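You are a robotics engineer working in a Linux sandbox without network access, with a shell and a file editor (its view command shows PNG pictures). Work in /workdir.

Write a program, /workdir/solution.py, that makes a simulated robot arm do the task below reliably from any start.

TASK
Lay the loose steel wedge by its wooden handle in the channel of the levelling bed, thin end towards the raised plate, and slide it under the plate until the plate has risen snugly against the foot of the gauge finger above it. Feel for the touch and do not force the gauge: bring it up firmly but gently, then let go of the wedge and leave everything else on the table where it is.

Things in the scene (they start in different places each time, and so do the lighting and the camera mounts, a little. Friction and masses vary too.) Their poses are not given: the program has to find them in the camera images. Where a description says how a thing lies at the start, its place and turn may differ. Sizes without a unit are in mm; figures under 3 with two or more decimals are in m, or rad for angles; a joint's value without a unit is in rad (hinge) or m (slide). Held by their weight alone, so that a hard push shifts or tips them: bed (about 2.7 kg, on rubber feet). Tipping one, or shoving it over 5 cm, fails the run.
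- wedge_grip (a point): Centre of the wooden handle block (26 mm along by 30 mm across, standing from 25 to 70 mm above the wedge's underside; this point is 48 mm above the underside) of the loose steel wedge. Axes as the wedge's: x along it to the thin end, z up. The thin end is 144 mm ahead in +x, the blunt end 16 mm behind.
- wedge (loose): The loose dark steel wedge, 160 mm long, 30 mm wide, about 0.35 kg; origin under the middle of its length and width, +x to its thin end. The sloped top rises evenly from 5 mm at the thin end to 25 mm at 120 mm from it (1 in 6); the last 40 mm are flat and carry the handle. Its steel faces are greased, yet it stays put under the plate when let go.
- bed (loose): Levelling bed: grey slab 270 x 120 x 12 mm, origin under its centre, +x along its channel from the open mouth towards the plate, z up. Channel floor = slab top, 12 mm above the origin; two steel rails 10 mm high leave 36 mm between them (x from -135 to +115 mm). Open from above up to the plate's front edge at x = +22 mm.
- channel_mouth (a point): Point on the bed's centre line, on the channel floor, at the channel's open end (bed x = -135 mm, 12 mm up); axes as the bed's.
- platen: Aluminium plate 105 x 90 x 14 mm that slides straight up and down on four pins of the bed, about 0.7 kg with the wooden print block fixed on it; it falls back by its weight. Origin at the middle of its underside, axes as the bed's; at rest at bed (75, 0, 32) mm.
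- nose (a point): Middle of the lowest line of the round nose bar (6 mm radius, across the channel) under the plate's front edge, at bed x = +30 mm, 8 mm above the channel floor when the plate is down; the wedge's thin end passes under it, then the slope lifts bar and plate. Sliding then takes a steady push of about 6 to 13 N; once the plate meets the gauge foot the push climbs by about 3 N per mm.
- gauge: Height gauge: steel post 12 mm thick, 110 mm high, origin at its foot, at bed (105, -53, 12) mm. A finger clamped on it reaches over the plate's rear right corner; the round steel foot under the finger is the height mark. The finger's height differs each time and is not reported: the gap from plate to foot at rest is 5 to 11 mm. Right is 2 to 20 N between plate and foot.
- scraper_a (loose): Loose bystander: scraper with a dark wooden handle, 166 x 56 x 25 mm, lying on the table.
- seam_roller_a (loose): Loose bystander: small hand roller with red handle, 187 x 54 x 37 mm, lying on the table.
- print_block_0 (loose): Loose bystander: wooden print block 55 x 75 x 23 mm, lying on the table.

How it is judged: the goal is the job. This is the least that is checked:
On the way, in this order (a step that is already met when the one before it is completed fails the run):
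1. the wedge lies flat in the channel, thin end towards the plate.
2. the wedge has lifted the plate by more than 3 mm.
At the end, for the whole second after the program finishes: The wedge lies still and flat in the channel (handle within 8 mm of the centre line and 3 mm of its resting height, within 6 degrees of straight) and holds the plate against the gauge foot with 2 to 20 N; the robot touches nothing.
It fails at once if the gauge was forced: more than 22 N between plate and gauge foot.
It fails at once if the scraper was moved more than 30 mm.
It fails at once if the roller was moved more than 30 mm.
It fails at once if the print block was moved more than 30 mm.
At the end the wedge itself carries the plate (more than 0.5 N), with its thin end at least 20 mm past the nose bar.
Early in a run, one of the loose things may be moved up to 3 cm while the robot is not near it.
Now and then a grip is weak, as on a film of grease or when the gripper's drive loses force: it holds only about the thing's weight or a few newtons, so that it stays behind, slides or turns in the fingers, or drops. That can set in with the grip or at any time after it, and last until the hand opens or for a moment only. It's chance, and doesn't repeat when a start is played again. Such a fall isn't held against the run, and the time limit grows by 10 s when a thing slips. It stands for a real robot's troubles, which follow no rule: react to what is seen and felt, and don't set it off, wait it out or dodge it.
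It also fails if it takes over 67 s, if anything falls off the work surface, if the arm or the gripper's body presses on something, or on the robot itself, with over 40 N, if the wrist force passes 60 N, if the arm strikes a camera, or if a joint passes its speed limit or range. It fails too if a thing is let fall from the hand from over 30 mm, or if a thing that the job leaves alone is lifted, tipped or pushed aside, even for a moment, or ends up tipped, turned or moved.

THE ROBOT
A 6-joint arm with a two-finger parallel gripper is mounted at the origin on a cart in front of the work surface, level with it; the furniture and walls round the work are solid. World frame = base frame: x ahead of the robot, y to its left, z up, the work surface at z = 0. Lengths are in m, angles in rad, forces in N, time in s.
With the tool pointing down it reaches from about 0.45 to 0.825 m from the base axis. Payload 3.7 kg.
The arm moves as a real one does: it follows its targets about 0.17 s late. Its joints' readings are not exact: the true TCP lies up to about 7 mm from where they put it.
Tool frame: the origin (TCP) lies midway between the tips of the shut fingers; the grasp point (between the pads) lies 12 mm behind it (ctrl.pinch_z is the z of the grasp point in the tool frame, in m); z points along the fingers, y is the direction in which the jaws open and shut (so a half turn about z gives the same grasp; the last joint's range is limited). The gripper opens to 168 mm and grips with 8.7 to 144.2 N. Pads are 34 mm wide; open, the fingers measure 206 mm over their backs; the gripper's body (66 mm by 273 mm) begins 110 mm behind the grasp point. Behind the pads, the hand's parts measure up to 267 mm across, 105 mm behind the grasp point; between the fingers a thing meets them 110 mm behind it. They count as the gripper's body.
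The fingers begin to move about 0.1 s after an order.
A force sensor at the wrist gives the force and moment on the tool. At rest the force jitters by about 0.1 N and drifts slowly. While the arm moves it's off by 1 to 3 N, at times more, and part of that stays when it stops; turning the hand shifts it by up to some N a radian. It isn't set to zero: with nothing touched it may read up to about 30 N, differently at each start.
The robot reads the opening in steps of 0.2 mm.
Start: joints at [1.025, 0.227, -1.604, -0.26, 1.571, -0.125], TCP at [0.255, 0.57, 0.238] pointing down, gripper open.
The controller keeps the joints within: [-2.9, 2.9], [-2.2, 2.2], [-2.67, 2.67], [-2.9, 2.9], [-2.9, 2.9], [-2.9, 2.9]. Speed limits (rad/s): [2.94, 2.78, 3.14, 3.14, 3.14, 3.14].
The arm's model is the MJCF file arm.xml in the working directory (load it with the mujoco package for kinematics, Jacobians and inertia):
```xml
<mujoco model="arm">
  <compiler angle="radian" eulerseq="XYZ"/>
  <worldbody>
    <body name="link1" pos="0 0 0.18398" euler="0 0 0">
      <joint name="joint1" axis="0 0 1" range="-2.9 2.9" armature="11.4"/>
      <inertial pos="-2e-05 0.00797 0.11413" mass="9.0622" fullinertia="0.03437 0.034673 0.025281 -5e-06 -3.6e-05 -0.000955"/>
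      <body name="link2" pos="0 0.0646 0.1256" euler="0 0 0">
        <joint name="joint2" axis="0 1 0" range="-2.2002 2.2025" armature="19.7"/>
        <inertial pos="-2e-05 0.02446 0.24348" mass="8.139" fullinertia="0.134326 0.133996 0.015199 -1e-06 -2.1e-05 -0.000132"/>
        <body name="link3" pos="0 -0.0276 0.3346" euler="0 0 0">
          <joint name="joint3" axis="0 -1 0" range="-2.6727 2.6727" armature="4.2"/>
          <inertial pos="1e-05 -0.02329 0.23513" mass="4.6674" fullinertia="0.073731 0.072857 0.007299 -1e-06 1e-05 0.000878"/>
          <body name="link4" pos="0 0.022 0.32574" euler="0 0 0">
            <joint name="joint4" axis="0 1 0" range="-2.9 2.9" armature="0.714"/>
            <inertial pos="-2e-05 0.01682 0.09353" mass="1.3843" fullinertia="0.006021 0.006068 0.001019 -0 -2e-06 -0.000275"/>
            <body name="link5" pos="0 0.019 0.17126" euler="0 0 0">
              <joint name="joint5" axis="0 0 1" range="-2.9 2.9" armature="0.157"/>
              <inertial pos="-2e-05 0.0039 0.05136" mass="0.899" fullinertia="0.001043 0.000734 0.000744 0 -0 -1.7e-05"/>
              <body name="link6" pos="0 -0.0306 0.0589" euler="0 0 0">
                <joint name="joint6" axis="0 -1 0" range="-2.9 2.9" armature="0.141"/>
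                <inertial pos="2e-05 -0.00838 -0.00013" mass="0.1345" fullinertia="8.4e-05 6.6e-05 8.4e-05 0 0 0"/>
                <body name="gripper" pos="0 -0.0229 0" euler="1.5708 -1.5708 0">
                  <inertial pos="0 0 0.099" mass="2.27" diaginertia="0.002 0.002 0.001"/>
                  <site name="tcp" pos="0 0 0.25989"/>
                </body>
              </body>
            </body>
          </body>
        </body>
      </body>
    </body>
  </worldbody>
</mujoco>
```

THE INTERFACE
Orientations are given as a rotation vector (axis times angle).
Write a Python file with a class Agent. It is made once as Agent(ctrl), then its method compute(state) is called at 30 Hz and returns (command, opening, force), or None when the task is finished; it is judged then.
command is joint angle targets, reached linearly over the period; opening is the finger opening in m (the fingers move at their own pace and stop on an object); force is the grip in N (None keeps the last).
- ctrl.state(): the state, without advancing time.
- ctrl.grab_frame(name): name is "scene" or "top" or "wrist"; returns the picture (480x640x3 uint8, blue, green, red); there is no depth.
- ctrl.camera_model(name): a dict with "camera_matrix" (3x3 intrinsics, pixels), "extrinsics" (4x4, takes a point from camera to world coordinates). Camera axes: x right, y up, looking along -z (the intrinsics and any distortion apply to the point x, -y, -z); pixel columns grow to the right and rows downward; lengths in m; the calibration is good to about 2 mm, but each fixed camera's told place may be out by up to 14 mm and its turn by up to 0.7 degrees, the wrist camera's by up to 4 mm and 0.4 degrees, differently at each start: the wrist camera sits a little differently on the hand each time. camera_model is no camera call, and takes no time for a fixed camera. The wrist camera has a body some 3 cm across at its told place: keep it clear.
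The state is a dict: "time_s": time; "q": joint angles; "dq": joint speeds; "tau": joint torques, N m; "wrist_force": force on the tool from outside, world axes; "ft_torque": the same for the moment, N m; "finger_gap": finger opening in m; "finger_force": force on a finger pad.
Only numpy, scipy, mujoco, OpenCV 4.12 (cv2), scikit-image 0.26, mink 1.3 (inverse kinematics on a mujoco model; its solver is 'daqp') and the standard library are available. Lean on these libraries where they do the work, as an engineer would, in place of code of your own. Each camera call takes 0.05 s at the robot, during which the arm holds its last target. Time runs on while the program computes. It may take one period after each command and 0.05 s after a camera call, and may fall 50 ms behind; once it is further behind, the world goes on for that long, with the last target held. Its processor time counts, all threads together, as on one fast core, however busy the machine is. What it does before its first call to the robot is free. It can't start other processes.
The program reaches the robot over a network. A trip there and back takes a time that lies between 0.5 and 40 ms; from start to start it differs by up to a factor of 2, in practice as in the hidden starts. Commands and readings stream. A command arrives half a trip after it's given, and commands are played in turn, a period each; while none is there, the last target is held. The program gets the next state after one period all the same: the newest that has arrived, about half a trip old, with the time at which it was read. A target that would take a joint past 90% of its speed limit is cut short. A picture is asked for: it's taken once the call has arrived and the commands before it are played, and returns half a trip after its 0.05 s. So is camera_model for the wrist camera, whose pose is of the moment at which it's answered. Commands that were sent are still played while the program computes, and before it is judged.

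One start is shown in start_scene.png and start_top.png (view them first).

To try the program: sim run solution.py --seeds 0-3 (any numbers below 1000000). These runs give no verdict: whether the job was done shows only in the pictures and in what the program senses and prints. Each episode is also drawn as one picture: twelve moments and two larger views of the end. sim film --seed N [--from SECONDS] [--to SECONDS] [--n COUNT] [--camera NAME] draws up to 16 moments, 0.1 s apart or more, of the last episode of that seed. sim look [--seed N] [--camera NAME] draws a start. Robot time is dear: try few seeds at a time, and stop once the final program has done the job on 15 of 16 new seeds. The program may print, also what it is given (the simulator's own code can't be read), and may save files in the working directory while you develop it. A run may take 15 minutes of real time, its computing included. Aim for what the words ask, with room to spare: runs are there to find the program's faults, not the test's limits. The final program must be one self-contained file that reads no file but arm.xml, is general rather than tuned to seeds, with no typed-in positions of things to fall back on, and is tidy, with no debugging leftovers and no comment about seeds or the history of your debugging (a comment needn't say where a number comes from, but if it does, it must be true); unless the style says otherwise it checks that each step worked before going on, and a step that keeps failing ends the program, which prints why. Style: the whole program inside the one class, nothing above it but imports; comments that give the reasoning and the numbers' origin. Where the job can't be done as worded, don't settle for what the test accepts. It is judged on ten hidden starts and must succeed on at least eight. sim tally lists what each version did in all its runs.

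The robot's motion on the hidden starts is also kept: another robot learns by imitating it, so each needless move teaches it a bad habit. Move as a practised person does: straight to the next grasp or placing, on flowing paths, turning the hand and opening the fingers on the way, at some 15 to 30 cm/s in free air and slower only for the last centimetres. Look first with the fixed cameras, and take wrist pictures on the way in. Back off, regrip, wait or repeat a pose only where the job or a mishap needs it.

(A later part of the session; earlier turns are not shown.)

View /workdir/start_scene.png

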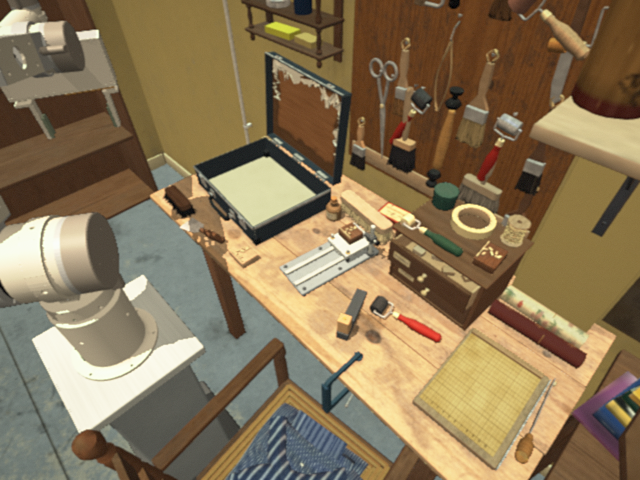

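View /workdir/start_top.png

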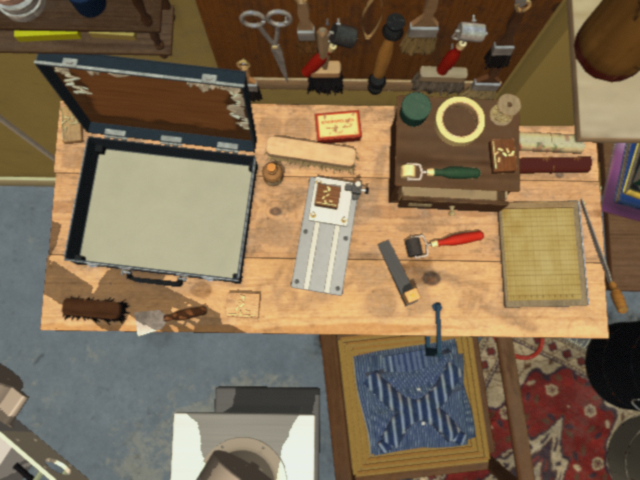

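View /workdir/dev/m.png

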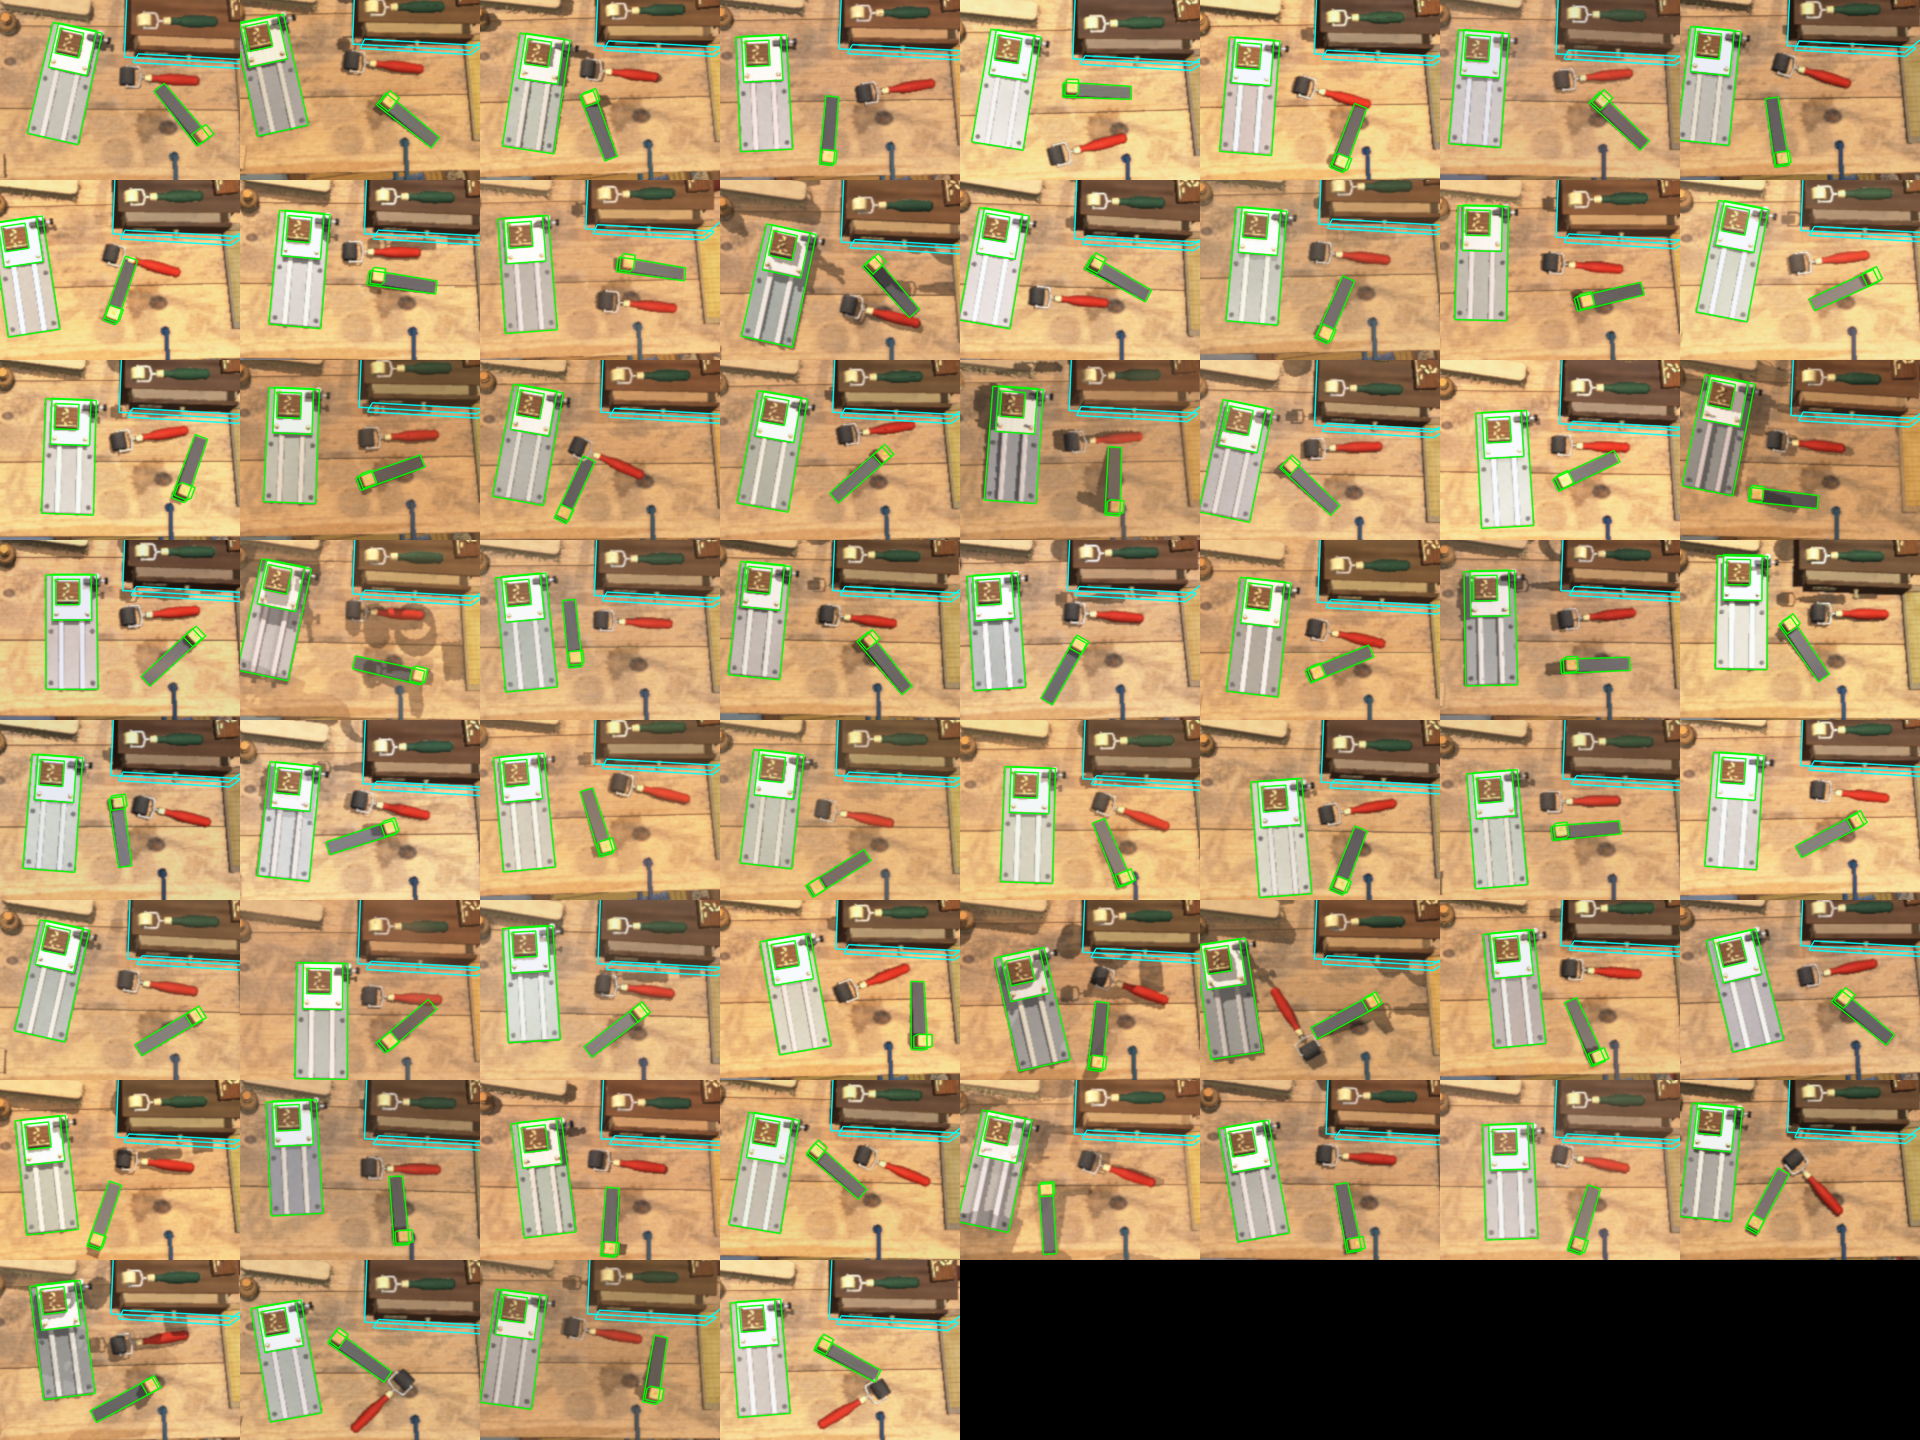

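```bash
cd /workdir; cat > dev/t5.py <<'E'
from t4 import *
import itertools
np.set_printoptions(precision=2,linewidth=200)
for s in (6,11,15,19,24,28,33,42,45,35):
    A=Agent(C(s));A.state=D['st'];A.q=A.state['q'].copy();A.target=A.pose_of(A.hand());A.survey();print('seed',s,A.wedge)
    for turn,lean in itertools.product((0,90,-90),range(-40,41,10)):
        hold=A.frame([0,0,.055,*np.radians([turn,lean]),0]);p=A.hand_pose(A.frame(A.wedge)@hold);l=A.hand_over_bed(np.linalg.inv(hold),.008,.012)
        r=A.room(A.body_points(p));r2=A.room(A.body_points(p+[0,0,.011,0,0,0]))
        if r2<0.003 or (s==35 and lean): continue
        o=[]
        for x in(p,l):
            ok=A.reachable(x);j=A.arm.data.xpos[4];o+=[ok,A.arm.q,'j4 r%.2f z%.2f'%(np.hypot(*j[:2]),j[2])]
        print('  ',turn,lean,'%.3f %.3f'%(r,r2),*o)
E
python dev/t5.py
```

```text
seed 6 [ 0.53 -0.41 -0.    3.94  0.    0.  ]
   0 20 0.003 0.013 True [-0.93  0.63 -1.72 -0.72  1.91  1.4 ] j4 r0.43 z0.35 True [-0.38  0.22 -2.05 -0.37  1.47 -0.28] j4 r0.33 z0.43
   0 30 -0.000 0.011 True [-1.    0.65 -1.7  -0.65  2.08  1.3 ] j4 r0.44 z0.35 True [-0.35  0.35 -1.81 -0.09  1.44 -0.24] j4 r0.39 z0.44
   0 40 0.005 0.007 True [-1.07  0.69 -1.66 -0.53  2.23  1.19] j4 r0.45 z0.34 True [-0.33  0.52 -1.56  0.18  1.41 -0.2 ] j4 r0.45 z0.44
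   90 -40 0.042 0.042 True [-0.78  1.09 -2.07 -2.29  1.58 -0.01] j4 r0.30 z0.14 True [-0.8   0.22 -2.12 -0.26  2.08 -2.42] j4 r0.31 z0.41
   90 -30 0.023 0.025 True [-0.78  0.88 -2.1  -1.93  1.58 -0.01] j4 r0.32 z0.20 True [-0.73  0.14 -2.24 -0.47  1.98 -2.29] j4 r0.28 z0.40
   90 -20 0.006 0.015 True [-0.78  0.72 -2.04 -1.53  1.57 -0.01] j4 r0.35 z0.26 True [-0.65  0.09 -2.35 -0.67  1.86 -2.17] j4 r0.25 z0.40
   90 -10 0.002 0.013 True [-0.78  0.63 -1.9  -1.14  1.57 -0.01] j4 r0.39 z0.31 True [-0.55  0.07 -2.43 -0.85  1.73 -2.05] j4 r0.23 z0.38
   -90 10 0.002 0.013 False [-0.78  0.63 -1.9  -1.14  1.57  3.13] j4 r0.39 z0.31 True [-0.55  0.07 -2.43 -0.85  1.73  1.09] j4 r0.23 z0.38
   -90 20 0.006 0.015 False [-0.78  0.72 -2.04 -1.53  1.57  3.13] j4 r0.35 z0.26 True [-0.65  0.09 -2.35 -0.67  1.86  0.97] j4 r0.25 z0.40
   -90 30 0.023 0.025 False [-0.78  0.88 -2.1  -1.93  1.58  3.13] j4 r0.32 z0.20 True [-0.73  0.14 -2.24 -0.47  1.98  0.85] j4 r0.28 z0.40
   -90 40 0.042 0.042 False [-0.78  1.09 -2.07 -2.29  1.58  3.13] j4 r0.30 z0.14 True [-0.8   0.22 -2.12 -0.26  2.08  0.72] j4 r0.31 z0.41
seed 11 [ 0.56 -0.39 -0.    3.86  0.    0.  ]
   90 -40 0.013 0.014 True [-0.67  1.09 -1.98 -2.19  1.45  0.14] j4 r0.32 z0.14 True [-0.93  0.14 -2.23 -0.29  2.08 -2.42] j4 r0.28 z0.41
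   90 -30 -0.000 0.011 True [-0.69  0.89 -2.01 -1.85  1.49  0.15] j4 r0.34 z0.20 True [-0.86  0.05 -2.35 -0.5   1.98 -2.28] j4 r0.24 z0.40
   -90 30 -0.000 0.011 False [-0.69  0.89 -2.01 -1.85  1.49 -2.99] j4 r0.34 z0.20 True [-0.86  0.05 -2.35 -0.5   1.98  0.86] j4 r0.24 z0.40
   -90 40 0.013 0.014 False [-0.67  1.09 -1.98 -2.19  1.45 -3.  ] j4 r0.32 z0.14 True [-0.93  0.14 -2.23 -0.29  2.08  0.73] j4 r0.28 z0.41
seed 15 [ 0.53 -0.48 -0.    8.27  0.    0.  ]
   90 0 -0.002 0.009 True [-0.84  0.74 -1.5  -0.66  1.57  1.89] j4 r0.49 z0.36 True [-0.46  0.15 -2.41 -0.99  1.57 -1.83] j4 r0.24 z0.37
   90 10 0.003 0.013 True [-0.91  0.72 -1.59 -0.78  1.74  1.82] j4 r0.47 z0.34 True [-0.35  0.19 -2.42 -1.06  1.4  -1.73] j4 r0.24 z0.36
   90 20 0.020 0.024 True [-0.98  0.72 -1.66 -0.87  1.91  1.75] j4 r0.45 z0.32 True [-0.24  0.24 -2.42 -1.1   1.22 -1.62] j4 r0.24 z0.35
   90 30 0.037 0.039 True [-1.05  0.75 -1.71 -0.94  2.09  1.69] j4 r0.44 z0.30 True [-0.13  0.3  -2.39 -1.08  1.05 -1.5 ] j4 r0.25 z0.34
   90 40 0.054 0.054 True [-1.12  0.79 -1.74 -0.98  2.27  1.62] j4 r0.43 z0.28 True [-0.04  0.36 -2.35 -1.01  0.88 -1.38] j4 r0.26 z0.33
   -90 -40 0.054 0.054 True [-1.12  0.79 -1.74 -0.98  2.27 -1.53] j4 r0.43 z0.28 True [-0.04  0.36 -2.35 -1.01  0.88  1.77] j4 r0.26 z0.33
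   -90 -30 0.037 0.039 True [-1.05  0.75 -1.71 -0.94  2.09 -1.46] j4 r0.44 z0.30 True [-0.13  0.3  -2.39 -1.08  1.05  1.64] j4 r0.25 z0.34
   -90 -20 0.020 0.024 True [-0.98  0.72 -1.66 -0.87  1.91 -1.39] j4 r0.45 z0.32 True [-0.24  0.24 -2.42 -1.1   1.22  1.53] j4 r0.24 z0.35
   -90 -10 0.003 0.013 True [-0.91  0.72 -1.59 -0.78  1.74 -1.32] j4 r0.47 z0.34 True [-0.35  0.19 -2.42 -1.06  1.4   1.42] j4 r0.24 z0.36
   -90 0 -0.002 0.009 True [-0.84  0.74 -1.5  -0.66  1.57 -1.26] j4 r0.49 z0.36 True [-0.46  0.15 -2.41 -0.99  1.57  1.31] j4 r0.24 z0.37
seed 19 [ 0.54 -0.41 -0.    8.57  0.    0.  ]
   0 20 0.003 0.010 False [-0.75  0.73 -1.99 -1.5   1.53 -3.04] j4 r0.36 z0.26 True [-0.43  0.22 -2.05 -0.36  1.49 -0.24] j4 r0.33 z0.43
   0 30 0.002 0.011 False [-0.74  0.89 -2.05 -1.89  1.51 -3.04] j4 r0.33 z0.20 True [-0.41  0.36 -1.8  -0.08  1.46 -0.2 ] j4 r0.39 z0.44
   0 40 0.017 0.018 False [-0.73  1.09 -2.02 -2.23  1.49 -3.04] j4 r0.31 z0.14 True [-0.39  0.52 -1.54  0.19  1.43 -0.17] j4 r0.46 z0.44
   90 20 0.003 0.012 True [-0.92  0.65 -1.72 -0.77  1.92  1.5 ] j4 r0.43 z0.34 True [-0.25  0.19 -2.5  -1.15  1.22 -1.65] j4 r0.21 z0.34
   90 30 -0.000 0.011 True [-0.99  0.67 -1.72 -0.74  2.09  1.41] j4 r0.43 z0.33 True [-0.15  0.26 -2.48 -1.15  1.05 -1.53] j4 r0.22 z0.33
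   90 40 0.007 0.009 True [-1.06  0.7  -1.7  -0.67  2.25  1.31] j4 r0.44 z0.32 True [-0.05  0.33 -2.45 -1.09  0.88 -1.4 ] j4 r0.23 z0.32
   -90 -40 0.007 0.009 True [-1.06  0.7  -1.7  -0.67  2.25 -1.83] j4 r0.44 z0.32 True [-0.05  0.33 -2.45 -1.09  0.88  1.74] j4 r0.23 z0.32
   -90 -30 -0.000 0.011 True [-0.99  0.67 -1.72 -0.74  2.09 -1.73] j4 r0.43 z0.33 True [-0.15  0.26 -2.48 -1.15  1.05  1.61] j4 r0.22 z0.33
   -90 -20 0.003 0.012 True [-0.92  0.65 -1.72 -0.77  1.92 -1.64] j4 r0.43 z0.34 True [-0.25  0.19 -2.5  -1.15  1.22  1.49] j4 r0.21 z0.34
seed 24 [ 0.53 -0.48 -0.    2.31  0.    0.  ]
   0 10 0.002 0.004 False [-0.84  0.73 -1.7  -1.03  1.57  3.13] j4 r0.44 z0.31 True [-0.56  0.18 -2.22 -0.68  1.48 -0.55] j4 r0.29 z0.40
   0 20 0.003 0.014 False [-0.84  0.79 -1.84 -1.41  1.57  3.13] j4 r0.40 z0.26 True [-0.51  0.27 -2.01 -0.4   1.4  -0.49] j4 r0.34 z0.42
   0 30 -0.000 0.011 False [-0.85  0.92 -1.91 -1.79  1.58  3.13] j4 r0.37 z0.20 True [-0.47  0.39 -1.79 -0.13  1.34 -0.42] j4 r0.40 z0.43
   0 40 0.013 0.014 False [-0.85  1.1  -1.9  -2.13  1.58  3.13] j4 r0.35 z0.14 True [-0.44  0.54 -1.54  0.14  1.29 -0.35] j4 r0.46 z0.44
   90 20 0.003 0.014 True [-0.99  0.75 -1.49 -0.62  1.92  1.41] j4 r0.49 z0.35 True [-0.42  0.31 -2.54 -1.42  1.25 -2.01] j4 r0.20 z0.32
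   90 30 -0.000 0.011 True [-1.05  0.77 -1.47 -0.55  2.08  1.32] j4 r0.49 z0.35 False [-0.31  0.45 -2.56 -1.61  1.07 -1.93] j4 r0.20 z0.29
   90 40 0.010 0.011 True [-1.11  0.81 -1.43 -0.44  2.24  1.21] j4 r0.50 z0.34 False [-0.21  0.61 -2.55 -1.77  0.89 -1.84] j4 r0.19 z0.26
   -90 -40 0.010 0.011 True [-1.11  0.81 -1.43 -0.44  2.24 -1.93] j4 r0.50 z0.34 False [-0.21  0.61 -2.55 -1.77  0.89  1.3 ] j4 r0.19 z0.26
   -90 -30 -0.000 0.011 True [-1.05  0.77 -1.47 -0.55  2.08 -1.82] j4 r0.49 z0.35 False [-0.31  0.45 -2.56 -1.61  1.07  1.22] j4 r0.20 z0.29
   -90 -20 0.003 0.014 True [-0.99  0.75 -1.49 -0.62  1.92 -1.74] j4 r0.49 z0.35 True [-0.42  0.31 -2.54 -1.42  1.25  1.13] j4 r0.20 z0.32
seed 28 [ 0.52 -0.31 -0.    2.62  0.    0.  ]
   0 -20 0.010 0.015 False [-0.65  0.64 -1.44 -0.17  1.53  3.02] j4 r0.49 z0.42 False [-0.64  0.43 -2.79 -1.92  1.79 -0.67] j4 r0.13 z0.29
   0 -10 0.031 0.031 False [-0.66  0.53 -1.72 -0.51  1.55  3.01] j4 r0.43 z0.39 False [-0.55  0.15 -2.67 -1.39  1.67 -0.61] j4 r0.17 z0.33
   0 0 0.050 0.051 False [-0.67  0.49 -1.95 -0.87  1.57  2.99] j4 r0.37 z0.36 True [-0.48  0.08 -2.49 -1.    1.57 -0.54] j4 r0.21 z0.37
   0 10 0.069 0.071 False [-0.69  0.51 -2.14 -1.26  1.6   2.98] j4 r0.32 z0.31 True [-0.42  0.11 -2.3  -0.68  1.49 -0.48] j4 r0.26 z0.40
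   0 20 0.089 0.090 False [-0.7   0.64 -2.27 -1.68  1.63  2.97] j4 r0.28 z0.26 True [-0.38  0.2  -2.09 -0.4   1.42 -0.42] j4 r0.32 z0.42
   0 30 0.109 0.110 False [-0.72  0.86 -2.31 -2.11  1.67  2.97] j4 r0.25 z0.20 True [-0.34  0.33 -1.86 -0.13  1.37 -0.36] j4 r0.38 z0.44
   0 40 0.128 0.128 False [-0.74  1.12 -2.27 -2.5   1.71  2.97] j4 r0.23 z0.14 True [-0.31  0.49 -1.62  0.13  1.33 -0.3 ] j4 r0.44 z0.44
   90 10 0.002 0.004 True [-0.76  0.48 -1.94 -0.81  1.74  1.33] j4 r0.37 z0.36 False [-0.37  0.14 -2.56 -1.2   1.41 -2.01] j4 r0.20 z0.35
   90 20 0.003 0.011 True [-0.84  0.49 -1.9  -0.71  1.9   1.23] j4 r0.38 z0.36 False [-0.25  0.24 -2.6  -1.38  1.24 -1.91] j4 r0.19 z0.32
   90 30 -0.000 0.011 True [-0.91  0.52 -1.85 -0.58  2.05  1.13] j4 r0.40 z0.37 False [-0.14  0.36 -2.61 -1.52  1.06 -1.81] j4 r0.18 z0.30
   90 40 0.001 0.005 True [-0.97  0.57 -1.77 -0.41  2.19  1.  ] j4 r0.42 z0.37 False [-0.03  0.49 -2.6  -1.6   0.88 -1.7 ] j4 r0.18 z0.28
   -90 -40 0.001 0.005 True [-0.97  0.57 -1.77 -0.41  2.19 -2.14] j4 r0.42 z0.37 False [-0.03  0.49 -2.6  -1.6   0.88  1.44] j4 r0.18 z0.28
   -90 -30 -0.000 0.011 True [-0.91  0.52 -1.85 -0.58  2.05 -2.01] j4 r0.40 z0.37 False [-0.14  0.36 -2.61 -1.52  1.06  1.34] j4 r0.18 z0.30
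   -90 -20 0.003 0.011 True [-0.84  0.49 -1.9  -0.71  1.9  -1.91] j4 r0.38 z0.36 False [-0.25  0.24 -2.6  -1.38  1.24  1.23] j4 r0.19 z0.32
   -90 -10 0.002 0.004 True [-0.76  0.48 -1.94 -0.81  1.74 -1.81] j4 r0.37 z0.36 False [-0.37  0.14 -2.56 -1.2   1.41  1.13] j4 r0.20 z0.35
seed 33 [ 0.51 -0.38 -0.    1.87  0.    0.  ]
   0 30 0.003 0.005 True [-0.62  0.81 -2.13 -1.8   1.26 -2.56] j4 r0.31 z0.22 True [-0.41  0.29 -1.9  -0.12  1.42 -0.26] j4 r0.37 z0.44
   0 40 0.021 0.022 True [-0.56  1.01 -2.1  -2.11  1.14 -2.56] j4 r0.30 z0.16 True [-0.39  0.45 -1.66  0.14  1.39 -0.22] j4 r0.43 z0.44
   90 0 -0.002 0.009 True [-0.76  0.56 -1.83 -0.81  1.57  2.08] j4 r0.41 z0.36 False [-0.52  0.02 -2.55 -1.01  1.57 -1.98] j4 r0.19 z0.37
   90 10 0.015 0.020 True [-0.84  0.55 -1.94 -1.    1.73  2.01] j4 r0.38 z0.34 False [-0.4   0.08 -2.59 -1.15  1.4  -1.87] j4 r0.18 z0.35
   90 20 0.033 0.036 True [-0.92  0.57 -2.03 -1.16  1.9   1.94] j4 r0.35 z0.31 False [-0.28  0.16 -2.61 -1.26  1.23 -1.75] j4 r0.18 z0.34
   90 30 0.052 0.053 True [-1.    0.63 -2.1  -1.32  2.07  1.88] j4 r0.33 z0.28 False [-0.16  0.25 -2.6  -1.31  1.05 -1.63] j4 r0.19 z0.32
   90 40 0.070 0.070 True [-1.08  0.72 -2.14 -1.45  2.25  1.82] j4 r0.32 z0.25 False [-0.05  0.33 -2.58 -1.29  0.87 -1.5 ] j4 r0.19 z0.31
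   -90 -40 0.070 0.070 True [-1.08  0.72 -2.14 -1.45  2.25 -1.32] j4 r0.32 z0.25 False [-0.05  0.33 -2.58 -1.29  0.87  1.64] j4 r0.19 z0.31
   -90 -30 0.052 0.053 True [-1.    0.63 -2.1  -1.32  2.07 -1.26] j4 r0.33 z0.28 False [-0.16  0.25 -2.6  -1.31  1.05  1.51] j4 r0.19 z0.32
   -90 -20 0.033 0.036 True [-0.92  0.57 -2.03 -1.16  1.9  -1.2 ] j4 r0.35 z0.31 False [-0.28  0.16 -2.61 -1.26  1.23  1.39] j4 r0.18 z0.34
   -90 -10 0.015 0.020 True [-0.84  0.55 -1.94 -1.    1.73 -1.13] j4 r0.38 z0.34 False [-0.4   0.08 -2.59 -1.15  1.4   1.28] j4 r0.18 z0.35
   -90 0 -0.002 0.009 True [-0.76  0.56 -1.83 -0.81  1.57 -1.06] j4 r0.41 z0.36 False [-0.52  0.02 -2.55 -1.01  1.57  1.16] j4 r0.19 z0.37
seed 42 [ 0.5 -0.4 -0.   8.5  0.   0. ]
   0 10 0.002 0.004 False [-0.79  0.59 -1.99 -1.18  1.55 -3.01] j4 r0.36 z0.31 True [-0.47  0.18 -2.21 -0.67  1.48 -0.52] j4 r0.29 z0.40
   0 20 0.003 0.014 False [-0.78  0.69 -2.12 -1.58  1.52 -3.  ] j4 r0.33 z0.26 True [-0.42  0.27 -2.   -0.39  1.41 -0.45] j4 r0.34 z0.42
   0 30 0.012 0.016 False [-0.76  0.87 -2.17 -1.98  1.49 -3.  ] j4 r0.30 z0.20 True [-0.39  0.4  -1.77 -0.12  1.36 -0.39] j4 r0.40 z0.43
   0 40 0.031 0.032 False [-0.75  1.09 -2.13 -2.34  1.46 -3.  ] j4 r0.28 z0.14 True [-0.36  0.55 -1.52  0.16  1.31 -0.32] j4 r0.47 z0.44
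   90 10 0.002 0.013 True [-0.88  0.56 -1.85 -0.85  1.75  1.61] j4 r0.40 z0.35 True [-0.42  0.2  -2.48 -1.19  1.42 -2.06] j4 r0.22 z0.35
   90 20 0.003 0.014 True [-0.96  0.57 -1.88 -0.86  1.92  1.53] j4 r0.39 z0.34 True [-0.32  0.3  -2.52 -1.38  1.25 -1.97] j4 r0.21 z0.32
   90 30 0.015 0.018 True [-1.04  0.59 -1.89 -0.84  2.09  1.44] j4 r0.39 z0.33 True [-0.21  0.42 -2.54 -1.55  1.07 -1.88] j4 r0.20 z0.29
   90 40 0.029 0.030 True [-1.11  0.62 -1.87 -0.77  2.25  1.33] j4 r0.40 z0.32 True [-0.11  0.57 -2.54 -1.67  0.88 -1.79] j4 r0.20 z0.27
   -90 -40 0.029 0.030 True [-1.11  0.62 -1.87 -0.77  2.25 -1.81] j4 r0.40 z0.32 True [-0.11  0.57 -2.54 -1.67  0.88  1.35] j4 r0.20 z0.27
   -90 -30 0.015 0.018 True [-1.04  0.59 -1.89 -0.84  2.09 -1.71] j4 r0.39 z0.33 True [-0.21  0.42 -2.54 -1.55  1.07  1.27] j4 r0.20 z0.29
   -90 -20 0.003 0.014 True [-0.96  0.57 -1.88 -0.86  1.92 -1.61] j4 r0.39 z0.34 True [-0.32  0.3  -2.52 -1.38  1.25  1.18] j4 r0.21 z0.32
   -90 -10 0.002 0.013 True [-0.88  0.56 -1.85 -0.85  1.75 -1.53] j4 r0.40 z0.35 True [-0.42  0.2  -2.48 -1.19  1.42  1.08] j4 r0.22 z0.35
seed 45 [ 0.52 -0.43 -0.    2.06  0.    0.  ]
   0 40 -0.007 0.004 False [-0.69  1.07 -2.   -2.16  1.32 -2.83] j4 r0.32 z0.15 True [-0.29  0.43 -1.71  0.08  1.3  -0.34] j4 r0.42 z0.44
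   90 0 -0.002 0.004 True [-0.8   0.65 -1.66 -0.74  1.57  1.85] j4 r0.45 z0.36 True [-0.48  0.03 -2.55 -1.01  1.57 -2.2 ] j4 r0.19 z0.37
   90 10 0.002 0.013 True [-0.88  0.64 -1.74 -0.84  1.74  1.78] j4 r0.43 z0.34 False [-0.37  0.1  -2.62 -1.24  1.42 -2.1 ] j4 r0.18 z0.34
   90 20 0.005 0.014 True [-0.96  0.64 -1.8  -0.92  1.92  1.71] j4 r0.41 z0.33 False [-0.26  0.23 -2.67 -1.48  1.25 -2.  ] j4 r0.16 z0.32
   90 30 0.022 0.024 True [-1.03  0.67 -1.84 -0.97  2.09  1.63] j4 r0.40 z0.31 False [-0.14  0.41 -2.69 -1.68  1.07 -1.9 ] j4 r0.16 z0.29
   90 40 0.038 0.038 True [-1.1   0.71 -1.86 -0.99  2.27  1.55] j4 r0.40 z0.29 False [-0.02  0.58 -2.68 -1.83  0.88 -1.79] j4 r0.16 z0.27
   -90 -40 0.038 0.038 True [-1.1   0.71 -1.86 -0.99  2.27 -1.59] j4 r0.40 z0.29 False [-0.02  0.58 -2.68 -1.83  0.88  1.35] j4 r0.16 z0.27
   -90 -30 0.022 0.024 True [-1.03  0.67 -1.84 -0.97  2.09 -1.51] j4 r0.40 z0.31 False [-0.14  0.41 -2.69 -1.68  1.07  1.25] j4 r0.16 z0.29
   -90 -20 0.005 0.014 True [-0.96  0.64 -1.8  -0.92  1.92 -1.43] j4 r0.41 z0.33 False [-0.26  0.23 -2.67 -1.48  1.25  1.14] j4 r0.16 z0.32
   -90 -10 0.002 0.013 True [-0.88  0.64 -1.74 -0.84  1.74 -1.36] j4 r0.43 z0.34 False [-0.37  0.1  -2.62 -1.24  1.42  1.04] j4 r0.18 z0.34
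   -90 0 -0.002 0.004 True [-0.8   0.65 -1.66 -0.74  1.57 -1.29] j4 r0.45 z0.36 True [-0.48  0.03 -2.55 -1.01  1.57  0.94] j4 r0.19 z0.37
seed 35 [ 0.38 -0.26 -0.    5.26  0.    0.  ]
   0 0 0.140 0.140 True [-0.77  0.17 -2.45 -1.05  1.57  0.25] j4 r0.23 z0.36 True [-0.5   0.11 -2.46 -1.    1.57 -0.38] j4 r0.22 z0.37
   90 0 0.130 0.130 True [-0.77  0.17 -2.45 -1.05  1.57 -1.32] j4 r0.23 z0.36 True [-0.5   0.11 -2.46 -1.    1.57 -1.95] j4 r0.22 z0.37
   -90 0 0.130 0.130 True [-0.77  0.17 -2.45 -1.05  1.57  1.82] j4 r0.23 z0.36 True [-0.5   0.11 -2.46 -1.    1.57  1.19] j4 r0.22 z0.37
```

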